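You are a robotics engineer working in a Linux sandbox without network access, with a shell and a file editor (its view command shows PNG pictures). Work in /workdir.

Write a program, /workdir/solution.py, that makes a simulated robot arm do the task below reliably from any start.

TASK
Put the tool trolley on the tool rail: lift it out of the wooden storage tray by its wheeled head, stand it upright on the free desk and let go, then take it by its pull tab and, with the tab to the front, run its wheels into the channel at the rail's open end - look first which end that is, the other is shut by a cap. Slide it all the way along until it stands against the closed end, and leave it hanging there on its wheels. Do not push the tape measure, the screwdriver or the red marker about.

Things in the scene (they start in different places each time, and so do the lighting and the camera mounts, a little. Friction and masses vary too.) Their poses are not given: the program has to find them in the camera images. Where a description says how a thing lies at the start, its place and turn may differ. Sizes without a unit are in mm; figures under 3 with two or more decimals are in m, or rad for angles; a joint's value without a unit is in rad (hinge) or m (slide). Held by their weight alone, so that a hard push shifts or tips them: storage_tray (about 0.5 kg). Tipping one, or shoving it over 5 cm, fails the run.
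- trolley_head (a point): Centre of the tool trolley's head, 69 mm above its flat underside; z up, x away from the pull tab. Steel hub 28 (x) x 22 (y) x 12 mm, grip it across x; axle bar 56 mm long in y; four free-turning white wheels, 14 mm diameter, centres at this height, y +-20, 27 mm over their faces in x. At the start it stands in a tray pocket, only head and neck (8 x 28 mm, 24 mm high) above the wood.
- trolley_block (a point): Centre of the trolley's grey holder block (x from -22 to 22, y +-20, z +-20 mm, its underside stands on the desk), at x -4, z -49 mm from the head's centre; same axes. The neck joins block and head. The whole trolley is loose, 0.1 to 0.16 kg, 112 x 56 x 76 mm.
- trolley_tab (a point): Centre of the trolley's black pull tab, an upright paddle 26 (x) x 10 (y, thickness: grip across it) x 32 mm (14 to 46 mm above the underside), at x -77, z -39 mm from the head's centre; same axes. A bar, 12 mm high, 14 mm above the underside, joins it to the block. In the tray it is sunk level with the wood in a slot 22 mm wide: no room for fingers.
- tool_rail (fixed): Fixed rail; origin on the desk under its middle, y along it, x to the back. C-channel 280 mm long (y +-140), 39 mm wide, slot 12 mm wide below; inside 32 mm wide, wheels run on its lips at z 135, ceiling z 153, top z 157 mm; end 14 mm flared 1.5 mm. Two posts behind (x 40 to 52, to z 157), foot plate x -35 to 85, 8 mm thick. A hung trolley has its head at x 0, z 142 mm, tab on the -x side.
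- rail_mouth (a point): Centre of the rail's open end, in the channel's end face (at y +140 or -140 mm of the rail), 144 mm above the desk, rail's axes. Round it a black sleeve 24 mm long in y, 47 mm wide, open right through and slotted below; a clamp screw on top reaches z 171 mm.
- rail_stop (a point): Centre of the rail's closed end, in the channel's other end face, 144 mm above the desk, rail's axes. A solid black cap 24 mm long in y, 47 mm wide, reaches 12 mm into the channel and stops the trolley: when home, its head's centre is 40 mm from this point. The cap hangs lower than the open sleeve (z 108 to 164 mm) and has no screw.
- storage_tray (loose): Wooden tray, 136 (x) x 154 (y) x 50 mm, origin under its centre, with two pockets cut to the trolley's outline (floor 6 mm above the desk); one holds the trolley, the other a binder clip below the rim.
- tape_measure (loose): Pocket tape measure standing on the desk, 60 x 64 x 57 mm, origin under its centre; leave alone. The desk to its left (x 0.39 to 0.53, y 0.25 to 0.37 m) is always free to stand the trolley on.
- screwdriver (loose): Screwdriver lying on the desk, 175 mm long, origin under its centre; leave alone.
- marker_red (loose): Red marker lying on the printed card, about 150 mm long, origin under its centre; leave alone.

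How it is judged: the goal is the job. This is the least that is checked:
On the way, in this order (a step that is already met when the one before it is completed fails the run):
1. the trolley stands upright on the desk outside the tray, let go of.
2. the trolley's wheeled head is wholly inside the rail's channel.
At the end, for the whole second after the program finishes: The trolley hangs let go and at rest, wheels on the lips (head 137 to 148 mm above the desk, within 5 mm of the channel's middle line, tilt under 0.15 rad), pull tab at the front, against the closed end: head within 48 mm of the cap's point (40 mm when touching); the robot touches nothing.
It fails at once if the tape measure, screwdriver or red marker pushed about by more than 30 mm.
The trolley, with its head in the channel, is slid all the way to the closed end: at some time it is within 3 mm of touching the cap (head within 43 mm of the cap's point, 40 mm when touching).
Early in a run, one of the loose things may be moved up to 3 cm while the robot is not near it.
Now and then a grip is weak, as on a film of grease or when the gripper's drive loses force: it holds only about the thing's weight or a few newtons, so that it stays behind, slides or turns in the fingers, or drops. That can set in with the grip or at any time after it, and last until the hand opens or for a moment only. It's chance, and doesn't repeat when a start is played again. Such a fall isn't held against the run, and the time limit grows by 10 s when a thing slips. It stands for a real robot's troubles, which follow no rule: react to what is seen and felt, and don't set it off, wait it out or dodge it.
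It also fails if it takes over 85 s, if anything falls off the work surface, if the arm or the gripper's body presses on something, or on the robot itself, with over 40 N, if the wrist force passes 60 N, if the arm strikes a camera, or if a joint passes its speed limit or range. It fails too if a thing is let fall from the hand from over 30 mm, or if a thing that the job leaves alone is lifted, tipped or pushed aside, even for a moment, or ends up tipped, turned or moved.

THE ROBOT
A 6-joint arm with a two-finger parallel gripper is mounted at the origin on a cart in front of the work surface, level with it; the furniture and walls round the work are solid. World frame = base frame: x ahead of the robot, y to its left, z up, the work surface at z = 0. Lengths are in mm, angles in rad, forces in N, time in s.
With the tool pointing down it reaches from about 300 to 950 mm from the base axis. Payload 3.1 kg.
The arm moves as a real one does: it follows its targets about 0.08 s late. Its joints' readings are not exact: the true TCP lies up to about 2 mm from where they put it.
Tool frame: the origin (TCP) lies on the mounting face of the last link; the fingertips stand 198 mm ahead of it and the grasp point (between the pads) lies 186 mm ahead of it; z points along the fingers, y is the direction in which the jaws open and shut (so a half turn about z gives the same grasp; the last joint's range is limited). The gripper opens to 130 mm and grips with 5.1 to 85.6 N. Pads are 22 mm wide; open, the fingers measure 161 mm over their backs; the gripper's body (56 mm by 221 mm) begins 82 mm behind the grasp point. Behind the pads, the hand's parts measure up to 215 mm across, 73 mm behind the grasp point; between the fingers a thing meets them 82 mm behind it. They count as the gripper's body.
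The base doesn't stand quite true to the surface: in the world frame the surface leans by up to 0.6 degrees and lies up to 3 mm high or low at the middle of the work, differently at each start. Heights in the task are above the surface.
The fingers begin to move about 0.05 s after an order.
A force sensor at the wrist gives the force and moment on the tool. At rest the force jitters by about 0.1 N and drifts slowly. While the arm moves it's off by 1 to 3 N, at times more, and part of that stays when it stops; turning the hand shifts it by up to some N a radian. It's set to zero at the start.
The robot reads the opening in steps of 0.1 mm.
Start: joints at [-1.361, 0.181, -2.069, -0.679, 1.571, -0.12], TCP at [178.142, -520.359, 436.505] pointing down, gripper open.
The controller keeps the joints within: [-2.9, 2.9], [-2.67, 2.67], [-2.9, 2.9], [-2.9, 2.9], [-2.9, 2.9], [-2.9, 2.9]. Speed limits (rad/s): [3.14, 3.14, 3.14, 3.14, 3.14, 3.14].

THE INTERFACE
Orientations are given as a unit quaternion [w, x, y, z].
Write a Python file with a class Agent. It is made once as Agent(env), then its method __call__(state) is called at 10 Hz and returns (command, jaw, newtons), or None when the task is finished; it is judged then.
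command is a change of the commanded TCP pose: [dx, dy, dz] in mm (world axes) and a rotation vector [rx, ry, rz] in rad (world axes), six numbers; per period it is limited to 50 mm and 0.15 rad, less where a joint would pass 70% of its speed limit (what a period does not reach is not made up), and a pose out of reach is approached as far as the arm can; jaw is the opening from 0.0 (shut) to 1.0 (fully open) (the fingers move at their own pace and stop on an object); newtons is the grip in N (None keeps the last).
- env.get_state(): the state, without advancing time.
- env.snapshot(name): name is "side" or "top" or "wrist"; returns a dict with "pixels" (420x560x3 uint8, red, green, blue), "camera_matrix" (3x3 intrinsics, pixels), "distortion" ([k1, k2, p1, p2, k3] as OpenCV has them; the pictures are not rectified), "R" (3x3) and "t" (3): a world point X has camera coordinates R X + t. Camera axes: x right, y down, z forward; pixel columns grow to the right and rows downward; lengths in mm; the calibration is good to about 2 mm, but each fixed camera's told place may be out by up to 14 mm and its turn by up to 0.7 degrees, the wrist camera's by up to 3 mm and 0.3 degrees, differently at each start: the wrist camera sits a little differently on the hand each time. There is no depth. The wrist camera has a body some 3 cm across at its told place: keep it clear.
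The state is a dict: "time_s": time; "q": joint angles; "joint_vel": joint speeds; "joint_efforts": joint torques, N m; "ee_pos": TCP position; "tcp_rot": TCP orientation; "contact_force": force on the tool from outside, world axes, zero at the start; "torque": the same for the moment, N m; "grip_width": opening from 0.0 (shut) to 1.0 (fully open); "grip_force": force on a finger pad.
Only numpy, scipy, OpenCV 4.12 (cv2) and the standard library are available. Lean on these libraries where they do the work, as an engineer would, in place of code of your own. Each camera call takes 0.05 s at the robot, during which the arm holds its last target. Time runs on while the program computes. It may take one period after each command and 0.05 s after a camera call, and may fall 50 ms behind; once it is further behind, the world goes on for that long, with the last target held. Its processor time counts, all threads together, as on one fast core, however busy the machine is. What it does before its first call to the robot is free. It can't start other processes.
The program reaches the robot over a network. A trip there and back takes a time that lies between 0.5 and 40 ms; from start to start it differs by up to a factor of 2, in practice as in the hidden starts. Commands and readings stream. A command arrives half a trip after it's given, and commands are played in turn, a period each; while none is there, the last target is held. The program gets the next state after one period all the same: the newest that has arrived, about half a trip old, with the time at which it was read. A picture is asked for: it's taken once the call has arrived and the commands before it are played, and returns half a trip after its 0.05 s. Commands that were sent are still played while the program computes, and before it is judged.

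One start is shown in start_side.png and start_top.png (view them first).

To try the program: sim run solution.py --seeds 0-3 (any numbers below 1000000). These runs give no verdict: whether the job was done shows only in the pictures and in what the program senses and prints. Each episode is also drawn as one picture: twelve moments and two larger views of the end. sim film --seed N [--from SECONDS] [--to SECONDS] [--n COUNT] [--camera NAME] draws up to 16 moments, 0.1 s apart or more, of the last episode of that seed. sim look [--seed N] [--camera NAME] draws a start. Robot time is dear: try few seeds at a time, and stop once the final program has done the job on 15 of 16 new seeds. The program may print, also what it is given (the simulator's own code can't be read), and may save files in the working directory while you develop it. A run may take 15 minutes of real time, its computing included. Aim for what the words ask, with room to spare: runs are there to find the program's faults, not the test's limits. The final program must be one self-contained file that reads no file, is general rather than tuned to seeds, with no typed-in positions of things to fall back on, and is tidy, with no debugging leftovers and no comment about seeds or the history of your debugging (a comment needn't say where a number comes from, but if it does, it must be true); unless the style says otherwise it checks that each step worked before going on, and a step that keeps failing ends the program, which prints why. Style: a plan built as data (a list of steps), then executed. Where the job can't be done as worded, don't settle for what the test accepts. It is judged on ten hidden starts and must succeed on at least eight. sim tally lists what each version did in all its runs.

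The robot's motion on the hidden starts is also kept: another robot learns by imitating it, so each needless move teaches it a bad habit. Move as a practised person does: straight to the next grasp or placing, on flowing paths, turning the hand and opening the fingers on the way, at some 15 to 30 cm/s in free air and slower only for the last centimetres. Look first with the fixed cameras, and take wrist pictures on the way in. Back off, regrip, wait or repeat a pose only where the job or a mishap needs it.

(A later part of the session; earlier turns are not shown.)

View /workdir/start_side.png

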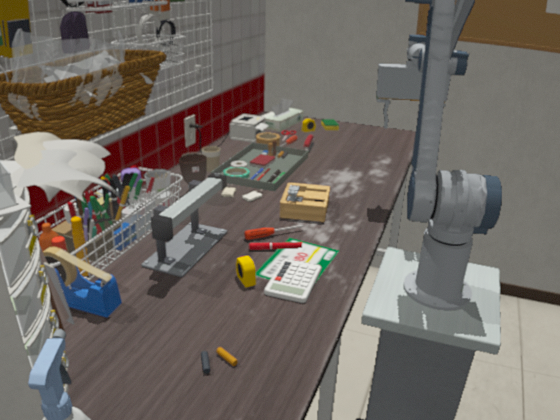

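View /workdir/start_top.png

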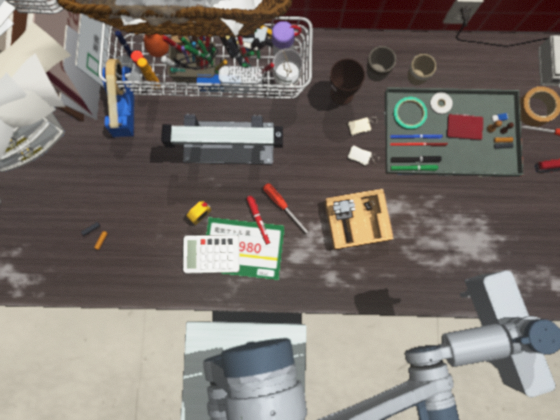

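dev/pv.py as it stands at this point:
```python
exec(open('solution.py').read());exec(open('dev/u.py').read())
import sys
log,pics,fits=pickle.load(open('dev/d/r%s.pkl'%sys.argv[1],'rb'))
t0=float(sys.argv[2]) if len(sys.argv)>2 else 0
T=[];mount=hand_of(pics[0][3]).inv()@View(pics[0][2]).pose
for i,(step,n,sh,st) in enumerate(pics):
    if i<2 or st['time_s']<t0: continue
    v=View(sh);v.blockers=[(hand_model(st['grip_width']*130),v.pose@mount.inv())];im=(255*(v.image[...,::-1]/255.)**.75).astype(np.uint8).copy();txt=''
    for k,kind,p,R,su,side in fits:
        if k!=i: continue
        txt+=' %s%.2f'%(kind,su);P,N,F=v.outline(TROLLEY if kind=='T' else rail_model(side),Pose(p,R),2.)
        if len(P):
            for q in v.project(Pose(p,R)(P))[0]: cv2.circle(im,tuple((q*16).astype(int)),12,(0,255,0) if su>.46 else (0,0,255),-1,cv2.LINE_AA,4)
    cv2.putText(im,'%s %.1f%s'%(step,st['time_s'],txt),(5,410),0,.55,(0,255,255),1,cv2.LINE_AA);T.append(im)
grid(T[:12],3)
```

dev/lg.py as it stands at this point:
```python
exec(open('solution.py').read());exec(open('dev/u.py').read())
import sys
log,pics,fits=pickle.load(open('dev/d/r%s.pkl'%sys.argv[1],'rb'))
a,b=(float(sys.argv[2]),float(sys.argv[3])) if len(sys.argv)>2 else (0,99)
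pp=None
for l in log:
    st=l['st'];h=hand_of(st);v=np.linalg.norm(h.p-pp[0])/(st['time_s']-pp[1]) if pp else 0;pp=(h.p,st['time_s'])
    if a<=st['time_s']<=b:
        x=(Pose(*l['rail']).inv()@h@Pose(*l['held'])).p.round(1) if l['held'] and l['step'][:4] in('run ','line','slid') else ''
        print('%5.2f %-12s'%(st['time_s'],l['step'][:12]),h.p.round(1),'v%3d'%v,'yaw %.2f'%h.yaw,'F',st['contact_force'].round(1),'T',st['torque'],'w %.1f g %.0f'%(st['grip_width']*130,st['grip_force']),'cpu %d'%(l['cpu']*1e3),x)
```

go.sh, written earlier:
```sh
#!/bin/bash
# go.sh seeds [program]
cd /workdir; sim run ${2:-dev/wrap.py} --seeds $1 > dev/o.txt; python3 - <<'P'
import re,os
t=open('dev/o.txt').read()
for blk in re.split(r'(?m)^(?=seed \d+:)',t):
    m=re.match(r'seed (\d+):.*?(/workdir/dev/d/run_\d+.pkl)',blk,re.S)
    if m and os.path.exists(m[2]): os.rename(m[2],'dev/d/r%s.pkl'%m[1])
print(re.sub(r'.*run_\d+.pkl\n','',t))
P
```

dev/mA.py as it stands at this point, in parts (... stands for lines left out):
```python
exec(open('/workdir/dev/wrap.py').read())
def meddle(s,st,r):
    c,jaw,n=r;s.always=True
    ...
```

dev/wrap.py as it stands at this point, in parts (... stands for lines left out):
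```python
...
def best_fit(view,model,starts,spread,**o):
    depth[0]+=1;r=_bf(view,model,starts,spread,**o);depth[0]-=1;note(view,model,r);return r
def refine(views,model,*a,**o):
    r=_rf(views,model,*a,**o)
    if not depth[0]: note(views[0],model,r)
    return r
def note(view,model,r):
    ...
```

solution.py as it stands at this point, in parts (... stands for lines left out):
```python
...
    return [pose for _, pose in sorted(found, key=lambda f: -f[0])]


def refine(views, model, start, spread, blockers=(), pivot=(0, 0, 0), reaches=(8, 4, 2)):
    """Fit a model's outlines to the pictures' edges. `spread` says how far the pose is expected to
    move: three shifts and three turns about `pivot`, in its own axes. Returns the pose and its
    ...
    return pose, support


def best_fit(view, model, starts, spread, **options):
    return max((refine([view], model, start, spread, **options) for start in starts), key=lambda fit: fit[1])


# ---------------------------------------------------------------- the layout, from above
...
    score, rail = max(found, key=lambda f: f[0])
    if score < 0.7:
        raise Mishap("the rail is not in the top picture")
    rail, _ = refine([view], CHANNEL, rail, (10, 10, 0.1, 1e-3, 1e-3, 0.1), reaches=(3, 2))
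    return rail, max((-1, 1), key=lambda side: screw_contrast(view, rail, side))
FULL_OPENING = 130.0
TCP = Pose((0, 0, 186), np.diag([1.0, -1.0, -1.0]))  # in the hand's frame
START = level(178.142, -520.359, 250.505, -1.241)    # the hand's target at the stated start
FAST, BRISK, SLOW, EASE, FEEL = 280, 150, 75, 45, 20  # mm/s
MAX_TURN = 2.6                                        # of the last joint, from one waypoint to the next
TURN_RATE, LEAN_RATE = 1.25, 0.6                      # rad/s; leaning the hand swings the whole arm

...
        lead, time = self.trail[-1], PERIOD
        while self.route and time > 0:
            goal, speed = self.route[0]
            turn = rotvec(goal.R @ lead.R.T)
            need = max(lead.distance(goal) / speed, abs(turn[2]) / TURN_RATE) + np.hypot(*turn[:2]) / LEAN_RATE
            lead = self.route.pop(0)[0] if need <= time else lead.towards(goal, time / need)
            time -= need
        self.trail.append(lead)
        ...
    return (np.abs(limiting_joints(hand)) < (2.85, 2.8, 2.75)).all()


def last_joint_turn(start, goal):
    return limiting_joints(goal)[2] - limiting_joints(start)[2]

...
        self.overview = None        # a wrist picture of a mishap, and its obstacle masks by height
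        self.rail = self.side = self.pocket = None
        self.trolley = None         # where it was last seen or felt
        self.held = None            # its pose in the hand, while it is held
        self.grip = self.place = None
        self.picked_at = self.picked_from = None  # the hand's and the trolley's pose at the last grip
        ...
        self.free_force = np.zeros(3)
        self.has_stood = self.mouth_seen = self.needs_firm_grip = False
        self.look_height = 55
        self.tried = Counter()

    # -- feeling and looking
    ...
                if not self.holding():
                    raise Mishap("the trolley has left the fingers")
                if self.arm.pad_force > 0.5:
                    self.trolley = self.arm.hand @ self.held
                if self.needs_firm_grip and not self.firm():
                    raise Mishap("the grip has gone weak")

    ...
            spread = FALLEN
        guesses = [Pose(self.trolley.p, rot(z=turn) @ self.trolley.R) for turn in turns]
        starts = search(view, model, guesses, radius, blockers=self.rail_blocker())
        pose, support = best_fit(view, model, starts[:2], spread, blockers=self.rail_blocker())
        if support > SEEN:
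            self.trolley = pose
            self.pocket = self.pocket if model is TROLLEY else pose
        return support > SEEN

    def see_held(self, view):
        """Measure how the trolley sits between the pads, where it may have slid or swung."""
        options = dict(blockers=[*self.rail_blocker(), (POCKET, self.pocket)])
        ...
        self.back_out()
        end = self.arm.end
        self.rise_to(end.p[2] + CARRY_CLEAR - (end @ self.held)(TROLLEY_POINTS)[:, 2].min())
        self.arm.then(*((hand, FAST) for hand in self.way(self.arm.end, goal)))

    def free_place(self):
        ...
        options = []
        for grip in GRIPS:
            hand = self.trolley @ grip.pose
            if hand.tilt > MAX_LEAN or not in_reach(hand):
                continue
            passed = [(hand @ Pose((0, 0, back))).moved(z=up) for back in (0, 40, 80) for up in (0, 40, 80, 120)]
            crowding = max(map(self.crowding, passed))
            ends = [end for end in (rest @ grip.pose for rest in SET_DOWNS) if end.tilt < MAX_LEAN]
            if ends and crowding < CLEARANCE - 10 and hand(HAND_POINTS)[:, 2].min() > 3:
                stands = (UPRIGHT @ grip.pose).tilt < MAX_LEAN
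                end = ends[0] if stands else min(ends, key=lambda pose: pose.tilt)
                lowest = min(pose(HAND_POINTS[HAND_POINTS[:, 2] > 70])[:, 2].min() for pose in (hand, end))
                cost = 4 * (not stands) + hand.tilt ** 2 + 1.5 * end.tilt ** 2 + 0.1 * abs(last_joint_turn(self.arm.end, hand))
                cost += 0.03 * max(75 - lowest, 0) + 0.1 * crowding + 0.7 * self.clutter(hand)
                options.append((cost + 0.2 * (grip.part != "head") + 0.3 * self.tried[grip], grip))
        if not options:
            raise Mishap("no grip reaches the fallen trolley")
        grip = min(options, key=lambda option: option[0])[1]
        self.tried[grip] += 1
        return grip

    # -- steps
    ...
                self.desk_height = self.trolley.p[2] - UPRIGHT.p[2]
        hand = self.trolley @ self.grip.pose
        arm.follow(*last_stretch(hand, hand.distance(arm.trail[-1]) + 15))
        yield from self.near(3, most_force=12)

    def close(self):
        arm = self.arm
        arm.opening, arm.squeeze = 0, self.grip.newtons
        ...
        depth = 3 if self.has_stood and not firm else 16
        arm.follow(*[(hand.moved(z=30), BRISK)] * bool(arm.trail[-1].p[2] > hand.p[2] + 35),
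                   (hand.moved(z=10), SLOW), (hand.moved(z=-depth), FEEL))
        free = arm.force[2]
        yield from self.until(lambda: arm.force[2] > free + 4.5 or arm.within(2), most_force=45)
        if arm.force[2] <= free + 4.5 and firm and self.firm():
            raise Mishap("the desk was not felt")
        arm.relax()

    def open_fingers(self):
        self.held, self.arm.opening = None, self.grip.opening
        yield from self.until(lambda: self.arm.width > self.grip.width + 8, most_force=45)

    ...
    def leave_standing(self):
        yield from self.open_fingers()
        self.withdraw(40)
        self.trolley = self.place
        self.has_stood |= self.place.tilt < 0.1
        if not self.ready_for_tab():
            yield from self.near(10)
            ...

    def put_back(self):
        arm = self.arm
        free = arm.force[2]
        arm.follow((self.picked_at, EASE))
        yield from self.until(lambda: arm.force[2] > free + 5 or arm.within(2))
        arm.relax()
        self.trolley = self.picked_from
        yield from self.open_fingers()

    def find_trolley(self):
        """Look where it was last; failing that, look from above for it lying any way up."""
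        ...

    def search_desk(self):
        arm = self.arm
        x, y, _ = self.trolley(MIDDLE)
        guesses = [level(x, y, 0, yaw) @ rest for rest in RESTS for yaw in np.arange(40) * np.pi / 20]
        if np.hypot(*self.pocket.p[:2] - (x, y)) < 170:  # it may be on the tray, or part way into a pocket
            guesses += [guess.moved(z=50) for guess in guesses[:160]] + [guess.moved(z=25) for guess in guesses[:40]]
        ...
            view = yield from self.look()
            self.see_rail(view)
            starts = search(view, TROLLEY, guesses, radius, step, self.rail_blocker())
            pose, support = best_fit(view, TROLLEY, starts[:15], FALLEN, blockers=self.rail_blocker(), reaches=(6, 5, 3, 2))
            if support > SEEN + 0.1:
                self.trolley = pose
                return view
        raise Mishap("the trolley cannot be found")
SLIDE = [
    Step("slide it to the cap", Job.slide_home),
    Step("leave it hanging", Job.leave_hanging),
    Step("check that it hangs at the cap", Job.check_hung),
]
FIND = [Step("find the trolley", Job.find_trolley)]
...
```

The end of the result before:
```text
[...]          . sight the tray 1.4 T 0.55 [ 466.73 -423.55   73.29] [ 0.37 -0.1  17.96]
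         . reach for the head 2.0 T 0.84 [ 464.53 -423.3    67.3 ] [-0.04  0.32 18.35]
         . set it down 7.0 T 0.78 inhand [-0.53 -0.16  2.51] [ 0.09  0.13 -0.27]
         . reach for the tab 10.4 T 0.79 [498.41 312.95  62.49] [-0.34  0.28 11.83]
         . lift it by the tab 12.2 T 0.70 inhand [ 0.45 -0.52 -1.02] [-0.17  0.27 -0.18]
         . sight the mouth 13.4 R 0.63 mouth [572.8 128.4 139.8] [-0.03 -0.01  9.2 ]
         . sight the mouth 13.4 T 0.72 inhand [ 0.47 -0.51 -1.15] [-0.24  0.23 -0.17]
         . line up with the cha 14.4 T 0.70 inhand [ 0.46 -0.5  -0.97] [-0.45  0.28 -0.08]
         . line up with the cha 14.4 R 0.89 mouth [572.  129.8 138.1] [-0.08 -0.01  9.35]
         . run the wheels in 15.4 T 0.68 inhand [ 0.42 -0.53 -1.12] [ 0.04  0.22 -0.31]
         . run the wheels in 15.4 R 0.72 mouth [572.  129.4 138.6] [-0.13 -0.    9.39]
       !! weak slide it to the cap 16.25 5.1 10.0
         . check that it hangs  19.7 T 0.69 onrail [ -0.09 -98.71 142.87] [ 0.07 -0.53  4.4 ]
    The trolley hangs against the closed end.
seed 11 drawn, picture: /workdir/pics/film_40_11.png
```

```bash
cd /workdir; wc solution.py; python3 dev/pv.py 1 5; python3 dev/lg.py 1 18.5 19.6 | cut -c1-130; python3 - <<'E'
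exec(open('solution.py').read());exec(open('dev/u.py').read())
for s,a,b in((9,15,21.6),(1,8,12)):
  for l in pickle.load(open('dev/d/r%d.pkl'%s,'rb'))[0][::2]:
    st=l['st'];h=hand_of(st)
    if a<st['time_s']<b: print(round(st['time_s'],1),h.p.round(),round(h.tilt,2),st['q'],st['joint_vel'].round(1),(h.p-l['tp']).round())
E
```

View /workdir/dev/T.png

```text
 1228  6918 57399 solution.py
18.59 reach for th [428.1  67.7  78.3] v115 yaw -0.74 F [-0.5  0.9 -0.7] T [-0.06  0.43  0.01] w 50.0 g 0 cpu 0 
18.69 reach for th [432.1  68.7  65.8] v131 yaw -0.74 F [ 0.5 -0.5  0.1] T [-0.07  0.42  0.  ] w 50.0 g 0 cpu 0 
18.79 reach for th [435.9  69.   55.4] v110 yaw -0.74 F [-0.4  0.8  0.2] T [-0.07  0.41  0.01] w 50.0 g 0 cpu 1 
18.89 reach for th [439.   69.1  47.1] v 89 yaw -0.75 F [ 0.  -0.1  0.1] T [-0.07  0.41  0.01] w 50.0 g 0 cpu 0 
18.99 reach for th [440.6  69.3  41.5] v 57 yaw -0.75 F [-0.1  0.5 -0.5] T [-0.07  0.42  0.  ] w 50.0 g 0 cpu 1 
19.09 reach for th [441.9  69.2  38.9] v 29 yaw -0.75 F [-1.8 -0.2 10.3] T [-0.28  0.23 -0.01] w 50.0 g 5 cpu 0 
19.19 take stock   [443.3  68.8  38.6] v 14 yaw -0.75 F [-3.2 -0.4 17.3] T [-0.41  0.11 -0.07] w 50.0 g 9 cpu 0 
19.29 take stock   [443.7  68.6  38.6] v  4 yaw -0.75 F [-3.7 -0.2 16.9] T [-0.41  0.23 -0.07] w 50.0 g 9 cpu 0 
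19.39 take stock   [444.3  68.4  39.2] v  8 yaw -0.75 F [-0.4 -0.6  4.2] T [-0.21  0.39 -0.04] w 50.0 g 2 cpu 0 
19.49 find the tro [444.4  68.3  39.2] v  1 yaw -0.75 F [-0.5  0.2  4.8] T [-0.12  0.3   0.  ] w 50.0 g 2 cpu 5 
16.4 [489.  68. 240.] 0.0 [ 0.    0.09 -2.22 -0.74  1.57  0.12] [-0.   0.  -0.  -0.1 -0.  -0.1] [4. 5. 1.]
16.6 [486.  62. 239.] 0.03 [-0.01  0.08 -2.26 -0.8   1.58  0.08] [-0.2 -0.1 -0.3 -0.5  0.1 -0.4] [ 9. 13.  3.]
16.8 [479.  48. 235.] 0.1 [-0.06  0.07 -2.34 -0.93  1.61 -0.02] [-0.3 -0.1 -0.5 -0.8  0.1 -0.6] [10. 14.  3.]
17.0 [470.  32. 232.] 0.18 [-0.12  0.06 -2.43 -1.08  1.66 -0.14] [-0.3  0.  -0.4 -0.8  0.3 -0.6] [10. 13.  3.]
17.2 [461.  17. 230.] 0.26 [-0.18  0.06 -2.52 -1.23  1.72 -0.26] [-0.4  0.1 -0.4 -0.7  0.3 -0.6] [10. 13.  4.]
17.4 [452.   2. 226.] 0.34 [-0.26  0.08 -2.6  -1.37  1.79 -0.39] [-0.4  0.1 -0.4 -0.7  0.4 -0.7] [10. 13.  4.]
17.6 [443. -13. 223.] 0.42 [-0.35  0.11 -2.67 -1.51  1.88 -0.53] [-0.5  0.2 -0.3 -0.6  0.5 -0.7] [10. 13.  4.]
17.8 [434. -29. 219.] 0.5 [-0.44  0.15 -2.73 -1.62  1.98 -0.67] [-0.5  0.2 -0.3 -0.5  0.5 -0.8] [10. 13.  4.]
18.0 [424. -44. 215.] 0.58 [-0.54  0.2  -2.78 -1.7   2.08 -0.83] [-0.5  0.2 -0.2 -0.3  0.5 -0.8] [10. 13.  3.]
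18.2 [415. -60. 212.] 0.66 [-0.64  0.23 -2.82 -1.72  2.19 -1.  ] [-0.5  0.1 -0.1 -0.   0.5 -0.9] [ 9. 12.  3.]
18.4 [406. -76. 208.] 0.74 [-0.74  0.23 -2.84 -1.67  2.29 -1.19] [-0.5 -0.1 -0.   0.6  0.5 -1. ] [ 9. 11.  3.]
18.6 [396. -90. 203.] 0.81 [-0.84  0.2  -2.83 -1.51  2.38 -1.4 ] [-0.5 -0.3  0.1  1.1  0.4 -1.1] [ 7. 12.  3.]
18.8 [ 388. -104.  198.] 0.88 [-0.92  0.16 -2.79 -1.3   2.45 -1.61] [-0.3  0.1  0.1  0.6  0.2 -0.9] [ 4.  7. 24.]
19.0 [ 384. -113.  172.] 0.93 [-0.96  0.27 -2.8  -1.34  2.49 -1.75] [-0.1  1.2 -0.3 -1.2  0.1 -0.4] [ 2. -1. 50.]
19.2 [ 383. -116.  124.] 0.93 [-0.97  0.59 -2.87 -1.7   2.49 -1.78] [-0.   1.9 -0.3 -2.2  0.  -0. ] [-5. -9. 46.]
19.4 [ 392. -116.   80.] 0.93 [-0.95  0.93 -2.89 -2.08  2.49 -1.74] [ 0.2  1.4 -0.  -1.7  0.   0.3] [-11. -23.  27.]
19.6 [ 405. -102.   55.] 0.93 [-0.9   1.16 -2.88 -2.38  2.5  -1.65] [ 0.3  0.8  0.1 -1.   0.   0.5] [-11. -22.  16.]
19.9 [419. -88.  41.] 0.94 [-0.84  1.28 -2.85 -2.54  2.51 -1.56] [ 0.2  0.4  0.2 -0.5  0.   0.4] [ -6. -17.  10.]
20.1 [428. -78.  33.] 0.95 [-0.81  1.34 -2.82 -2.61  2.52 -1.5 ] [ 0.1  0.2  0.1 -0.2  0.1  0.2] [ -1. -11.   6.]
20.2 [431. -72.  31.] 0.95 [-0.79  1.36 -2.81 -2.64  2.52 -1.47] [ 0.   0.   0.  -0.1  0.   0.1] [ 2. -6.  4.]
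20.4 [432. -71.  31.] 0.96 [-0.79  1.37 -2.81 -2.64  2.53 -1.47] [-0.  0.  0. -0.  0.  0.] [ 3. -4.  4.]
20.6 [432. -72.  31.] 0.96 [-0.79  1.37 -2.81 -2.64  2.53 -1.47] [-0.  0.  0. -0.  0. -0.] [ 3. -5.  4.]
20.9 [432. -71.  31.] 0.96 [-0.79  1.37 -2.81 -2.64  2.53 -1.47] [ 0.  0.  0. -0. -0.  0.] [ 3. -5.  4.]
21.1 [432. -71.  31.] 0.96 [-0.79  1.37 -2.81 -2.64  2.53 -1.47] [ 0. -0.  0. -0. -0. -0.] [ 3. -4.  4.]
21.2 [432. -71.  31.] 0.96 [-0.79  1.37 -2.81 -2.64  2.53 -1.47] [ 0.  0.  0.  0. -0. -0.] [ 3. -4.  4.]
21.4 [432. -70.  31.] 0.96 [-0.79  1.37 -2.81 -2.64  2.53 -1.47] [ 0. -0. -0.  0.  0. -0.] [ 3. -4.  4.]
8.0 [423. -95. 240.] 0.0 [-0.37 -0.04 -2.36 -0.75  1.57  1.19] [ 0. -0.  0.  0.  0. -0.] [-1. -5.  1.]
10.3 [424. -90. 240.] 0.0 [-0.36 -0.04 -2.35 -0.75  1.57  1.18] [ 0.1  0.   0.  -0.   0.  -0.2] [ -3. -25.   7.]
10.5 [428. -68. 235.] 0.01 [-0.31 -0.03 -2.36 -0.75  1.58  1.1 ] [ 0.4  0.1 -0.  -0.1  0.  -0.5] [ -4. -40.  12.]
10.7 [433. -30. 226.] 0.03 [-0.23 -0.01 -2.36 -0.76  1.58  0.98] [ 0.4  0.1 -0.  -0.1  0.  -0.7] [ -4. -41.  12.]
10.9 [437.   8. 215.] 0.04 [-0.14  0.02 -2.36 -0.78  1.59  0.85] [ 0.4  0.2  0.  -0.1  0.  -0.7] [ -5. -38.  14.]
11.1 [441.  47. 203.] 0.06 [-0.06  0.07 -2.36 -0.8   1.6   0.72] [ 0.3  0.3  0.  -0.3  0.  -0.5] [ -3. -18.  35.]
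11.3 [446.  67. 173.] 0.07 [-0.02  0.15 -2.39 -0.92  1.61  0.66] [ 0.1  0.6 -0.3 -0.9  0.1 -0.2] [ 2. -1. 56.]
11.5 [446.  69. 123.] 0.07 [-0.01  0.3  -2.46 -1.12  1.6   0.64] [ 0.   0.7 -0.3 -1.  -0.1 -0. ] [ 3.  1. 46.]
11.8 [445.  69.  77.] 0.07 [-0.01  0.45 -2.51 -1.33  1.6   0.64] [ 0.1  0.2 -0.  -0.4 -0.2 -0. ] [ 3.  1. 15.]
12.0 [444.  69.  63.] 0.07 [-0.01  0.5  -2.52 -1.39  1.6   0.64] [ 0.   0.  -0.  -0.1 -0.1  0. ] [1. 0. 1.]
```

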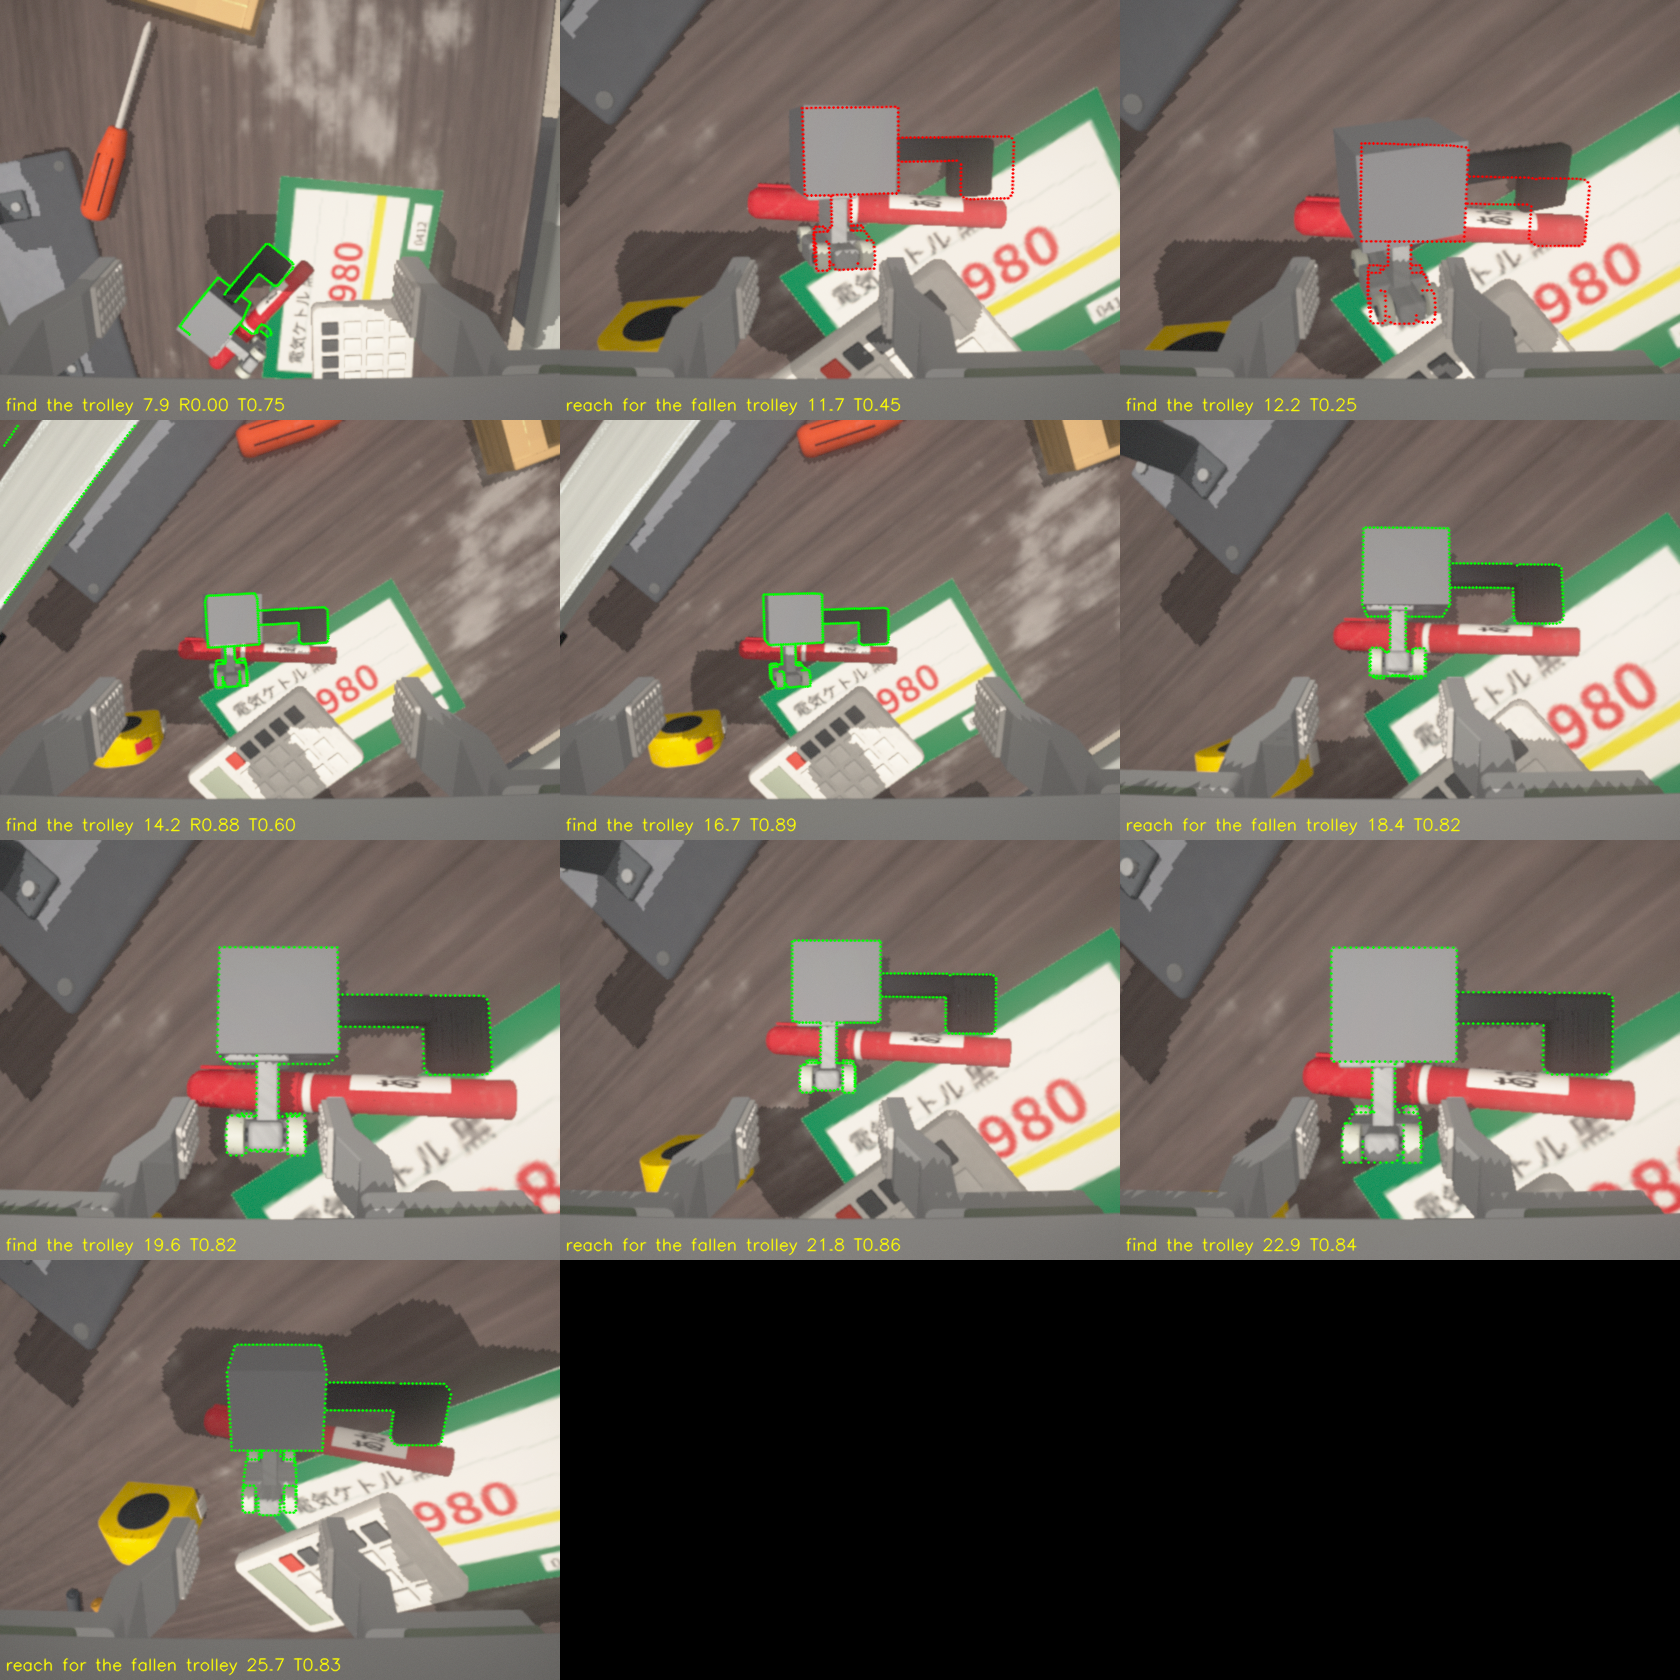

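```bash
cd /workdir; python3 - <<'E'
s=open('solution.py').read()
def rep(a,b):
    global s
    assert s.count(a)==1,a
    s=s.replace(a,b)
def between(a,b,new):
    global s
    i=s.index(a);j=s.index(b,i);s=s[:i]+new+s[j:]
between("MAX_TURN = 2.6","\n\nclass Arm",'''TURN_RATE, LEAN_RATE, JOINT_RATE = 1.25, 0.8, 1.6     # rad/s
MAX_TURN = 2.6                                        # of the last joint, from one waypoint to the next
''')
between("            turn = rotvec(goal.R @ lead.R.T)","            lead = self.route.pop",'''            need = duration(lead, goal, speed)
''')
rep('''def last_joint_turn(''','''def duration(start, goal, speed):
    """The time a move takes at the pace that is right for its first period."""
    turn = rotvec(goal.R @ start.R.T)
    time = max(start.distance(goal) / speed, abs(turn[2]) / TURN_RATE, np.hypot(*turn[:2]) / LEAN_RATE)
    share = PERIOD / max(time, PERIOD)
    swing = np.abs(limiting_joints(start.towards(goal, share)) - limiting_joints(start)).max()
    return np.fmax(time, swing / share / JOINT_RATE)


def last_joint_turn(''')
rep('''def best_fit(view, model, starts, spread, **options):
    return max((refine([view], model, start, spread, **options) for start in starts), key=lambda fit: fit[1])
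''','''def best_fit(view, model, starts, spread, **options):
    return max((refine(view, model, start, spread, **options) for start in starts), key=lambda fit: fit[1])
''')
between("def refine(views","def best_fit",'''def refine(view, model, start, spread, blockers=(), pivot=(0, 0, 0), reaches=(8, 4, 2)):
    """Fit a model's outlines to a picture's edges. `spread` says how far the pose is expected to
    move: three shifts and three turns about `pivot`, in its own axes. Returns the pose and its
    support, the share of the outline that lies on edges."""
    pose, support = start, 0.0
    for reach in reaches:
        points, normals, signs = view.outline(model, pose, 1.5, blockers)
        if len(points) < 30:
            return start, 0.0
        pixels, jac = view.project(pose(points))
        gaps, weights = view.nearest_edges(pixels, normals, signs, reach)
        pull = np.einsum("ni,nij->nj", normals, jac) @ start.R
        rows = np.c_[pull, np.cross((points - pivot) @ pose.R.T @ start.R, pull)]
        strayed = np.r_[(pose(pivot) - start(pivot)) @ start.R, rotvec(start.R.T @ pose.R)]
        change = np.zeros(6)
        for width in np.geomspace(0.75, 0.375, 5) * reach:
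            w = np.sqrt(weights / 4) / (1 + ((gaps - rows @ change) / width) ** 2)
            change = np.linalg.lstsq(np.vstack([rows * w[:, None], np.diag(1 / np.array(spread))]),
                                     np.r_[gaps * w, -strayed / spread], rcond=None)[0]
        R = rot(*start.R @ change[3:]) @ pose.R
        pose = Pose(pose(pivot) + start.R @ change[:3] - R @ pivot, R)
        support = np.mean((weights > 0.25) & (np.abs(gaps - rows @ change) < 1))
    return pose, support


''')
s=s.replace("refine([view],","refine(view,")
rep('''        pose, support = best_fit(view, model, starts[:2], spread, blockers=self.rail_blocker())
        if support > SEEN:
''','''        pose, support = best_fit(view, model, starts[:2], spread, blockers=self.rail_blocker())
        if spread is FALLEN and support < 0.78:
            pose, support = self.fit_propped(view, pose)
        if support > SEEN:
''')
rep('''    def see_held(self, view):''','''    def fit_propped(self, view, pose):
        """Fit a fallen trolley afresh from a ring of tilts, as it may lie on top of something."""
        middle = pose(MIDDLE)
        sight = (view.pose.p - middle) / np.linalg.norm(view.pose.p - middle)
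        guesses = [Pose(middle + nearer * sight, rot(x, y) @ pose.R) @ Pose(MIDDLE).inv()
                   for x, y, nearer in lattice((-0.2, 0, 0.2), (-0.2, 0, 0.2), (0, 15))]
        starts = search(view, TROLLEY, guesses, 8, 2.0, self.rail_blocker())
        return best_fit(view, TROLLEY, [pose, *starts[:5]], FALLEN, blockers=self.rail_blocker(),
                        pivot=MIDDLE, reaches=(8, 6, 4, 3, 2))

    def see_held(self, view):''')
rep('''            pose, support = best_fit(view, TROLLEY, starts[:15], FALLEN, blockers=self.rail_blocker(), reaches=(6, 5, 3, 2))
''','''            pose, _ = best_fit(view, TROLLEY, starts[:15], FALLEN, blockers=self.rail_blocker(), reaches=(6, 5, 3, 2))
            pose, support = self.fit_propped(view, pose)
''')
rep('''        yield from self.near(3, most_force=12)

    def close''','''        free = arm.force
        yield from self.until(lambda: arm.within(3) or np.linalg.norm(arm.force - free) > 9)
        if not arm.within(8):
            raise Mishap("the fingers have met something")
        if not arm.within(3):
            arm.halt(arm.hand @ Pose((0, 0, 1)))

    def close''')
rep("if hand.tilt > MAX_LEAN or not in_reach(hand):\n                continue\n            passed = [(hand @ Pose((0, 0, back))).moved(z=up) for back in (0, 40, 80) for up in (0, 40, 80, 120)]\n",
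"passed = [(hand @ Pose((0, 0, back))).moved(z=up) for back in (0, 40, 80) for up in (0, 40, 80, 120)]\n            if hand.tilt > MAX_LEAN or not all(map(in_reach, passed)):\n                continue\n")
rep("0.3 * self.tried[grip], grip))","0.8 * failed, grip))")
rep("                cost += 0.03","                failed = sum(other.part == grip.part and other.pose.angle(grip.pose) < 0.4 for other in self.tried)\n                cost += 0.03")
rep("        self.tried[grip] += 1\n","        self.tried.append(grip)\n")
rep("self.tried = Counter()","self.tried = []             # grips tried on a fallen trolley since it was last set down")
rep("        self.trolley = self.place\n","        self.trolley, self.tried = self.place, []\n")
rep('''        x, y, _ = self.trolley(MIDDLE)
''','''        x, y, _ = self.trolley(MIDDLE) + 0.25 * self.velocity  # it flies on for a little
''')
rep('''                    self.trolley = self.arm.hand @ self.held
''','''                    before, self.trolley = self.trolley, self.arm.hand @ self.held
                    self.velocity = np.clip((self.trolley.p - before.p) / PERIOD, -FAST, FAST)
''')
rep("        self.held = None            # its","        self.velocity = np.zeros(3)  # when it was last felt\n        self.held = None            # its")
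rep("                self.trolley = pose\n                return view","                self.trolley, self.velocity = pose, np.zeros(3)\n                return view")
rep("self.arm.then(*((hand, FAST) for hand in self.way","self.arm.then(*((hand, LOADED) for hand in self.way")
rep("FAST, BRISK, SLOW, EASE, FEEL = 280, 150, 75, 45, 20  # mm/s","FAST, LOADED, BRISK, SLOW, EASE, FEEL = 280, 240, 150, 75, 45, 20  # mm/s")
open('solution.py','w').write(s)
w=open('dev/wrap.py').read().replace("def refine(views,","def refine(view,").replace("_rf(views,","_rf(view,").replace("note(views[0]","note(view")
open('dev/wrap.py','w').write(w)
E
grep -c '' solution.py; grep -E '^\s*(def|class) ' solution.py | sed 's/(.*//' | sort | uniq -d; dev/go.sh 20-31 | grep -v -E '^\s+\. |drawn'; grep -E ' [TR] 0\.[0-5]' dev/o.txt | grep -v survey; grep 'check that' dev/o.txt
```

```text
1251
    def __call__
    def __init__
seed 20: ran (24.24 s)
  peaks (forces smoothed over 0.04 s; joint_speed as a share of its limit): {'wrist_N': 9.51, 'joint_speed': 0.39}
  printed:
       !! weak carry it to the free desk 5.35 14.3 27.8
    'lift it by the tab' failed: the grip has gone weak.
       !! weak take stock 11.83 34.0 9.8
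    -- put it back 12.0
    -- reach for the tab 13.0
    The trolley hangs against the closed end.
seed 21: ran (22.76 s)
  peaks (forces smoothed over 0.04 s; joint_speed as a share of its limit): {'wrist_N': 14.21, 'joint_speed': 0.39}
  printed:
    The trolley hangs against the closed end.
seed 22: ran (22.63 s)
  peaks (forces smoothed over 0.04 s; joint_speed as a share of its limit): {'wrist_N': 19.44, 'joint_speed': 0.39}
  printed:
    The trolley hangs against the closed end.
seed 23: ran (23.86 s)
  peaks (forces smoothed over 0.04 s; joint_speed as a share of its limit): {'wrist_N': 23.72, 'joint_speed': 0.4}
  printed:
    'lift it out of the tray' failed: the grip has gone weak.
       !! weak take stock 3.21 26.0 27.7
    -- put it back 3.4
    -- reach for the head 4.4
       !! weak carry it to the free desk 5.88 36.2 27.7
    'carry it to the open end' failed: the grip has gone weak.
       !! weak take stock 14.93 45.0 9.8
    -- carry it to the open end 15.4
    The trolley hangs against the closed end.
seed 24: ran (21.15 s)
  peaks (forces smoothed over 0.04 s; joint_speed as a share of its limit): {'wrist_N': 17.73, 'joint_speed': 0.38}
  printed:
    'line up with the channel' failed: the head is not in line with the channel.
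    -- line up with the channel 14.5
    The trolley hangs against the closed end.
seed 25: ran (22.47 s)
  peaks (forces smoothed over 0.04 s; joint_speed as a share of its limit): {'wrist_N': 15.64, 'joint_speed': 0.39}
  printed:
       !! weak carry it to the free desk 5.21 13.3 27.8
    'lift it by the tab' failed: the grip has gone weak.
       !! weak take stock 11.67 37.1 9.8
    -- put it back 11.9
    -- reach for the tab 12.8
    The trolley hangs against the closed end.
seed 26: ran (8.78 s)
  peaks (forces smoothed over 0.04 s; joint_speed as a share of its limit): {'wrist_N': 28.35, 'joint_speed': 0.23}
  printed:
    'reach for the head' failed: the fingers have met something.
    -- find the trolley 3.2
    -- reach for the head 3.4
    'reach for the head' failed: the fingers have met something.
    -- find the trolley 4.1
    -- reach for the head 4.2
    'reach for the head' failed: the way is blocked.
    -- find the trolley 5.1
    -- reach for the head 5.3
    'reach for the head' failed: the fingers have met something.
    -- find the trolley 6.1
    -- reach for the head 6.3
    Giving up: 'reach for the head' has failed 5 times; the fingers have met something.
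seed 27: ran (22.77 s)
  peaks (forces smoothed over 0.04 s; joint_speed as a share of its limit): {'wrist_N': 15.49, 'joint_speed': 0.39}
  printed:
    The trolley hangs against the closed end.
seed 28: ran (20.96 s)
  peaks (forces smoothed over 0.04 s; joint_speed as a share of its limit): {'wrist_N': 17.01, 'joint_speed': 0.38}
  printed:
    'carry it to the open end' failed: the grip has gone weak.
       !! weak take stock 12.54 25.3 9.9
    -- carry it to the open end 13.0
    The trolley hangs against the closed end.
seed 29: ran (22.66 s)
  peaks (forces smoothed over 0.04 s; joint_speed as a share of its limit): {'wrist_N': 17.7, 'joint_speed': 0.38}
  printed:
    The trolley hangs against the closed end.
seed 30: ran (26.68 s)
  peaks (forces smoothed over 0.04 s; joint_speed as a share of its limit): {'wrist_N': 15.57, 'joint_speed': 0.39}
  printed:
    'lift it by the tab' failed: the grip has gone weak.
       !! weak take stock 11.88 19.0 9.9
    -- put it back 12.1
    -- reach for the tab 13.1
    'lift it by the tab' failed: the grip has gone weak.
       !! weak take stock 13.74 13.1 9.9
    -- put it back 13.9
    -- reach for the tab 14.9
    'lift it by the tab' failed: the grip has gone weak.
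       !! weak take stock 15.6 28.2 9.9
    -- put it back 15.8
    -- reach for the tab 16.8
    The trolley hangs against the closed end.
seed 31: ran (21.14 s)
  peaks (forces smoothed over 0.04 s; joint_speed as a share of its limit): {'wrist_N': 20.76, 'joint_speed': 0.39}
  printed:
    The trolley hangs against the closed end.
12 run

         . sight the tray 1.8 T 0.52 [ 488.21 -247.84   73.4 ] [ 0.11 -0.07 31.69]
         . sight the tray 1.7 T 0.54 [ 488.09 -358.14   74.04] [ 0.08 -0.69 12.94]
         . check that it hangs  22.9 T 0.78 onrail [  0.96 100.14 143.5 ] [-0.41 -0.35 -1.53]
         . check that it hangs  21.4 T 0.73 onrail [  1.43  99.72 143.95] [-0.45 -0.03 -1.48]
         . check that it hangs  21.3 T 0.84 onrail [  0.38  99.88 143.88] [-0.39 -0.53 -1.73]
         . check that it hangs  22.5 T 0.79 onrail [  0.61 -99.72 143.8 ] [0.02 0.75 1.01]
         . check that it hangs  19.8 T 0.63 onrail [  3.88 -97.31 144.14] [ 0.14 -1.18  2.46]
         . check that it hangs  21.1 T 0.85 onrail [ -0.24 -99.05 143.96] [0.11 0.18 0.74]
         . check that it hangs  21.4 T 0.79 onrail [  2.41 100.82 143.48] [-0.52 -0.95  0.06]
         . check that it hangs  19.6 T 0.74 onrail [  0.47 -99.33 143.51] [0.02 0.17 1.22]
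         . check that it hangs  21.3 T 0.85 onrail [  3.29  99.08 143.43] [-0.27 -0.   -2.08]
         . check that it hangs  25.4 T 0.86 onrail [  2.15 -97.87 143.56] [ 0.03 -0.55  2.36]
         . check that it hangs  19.8 T 0.67 onrail [  0.23 -99.31 143.48] [ 0.18 -1.39  2.24]
```

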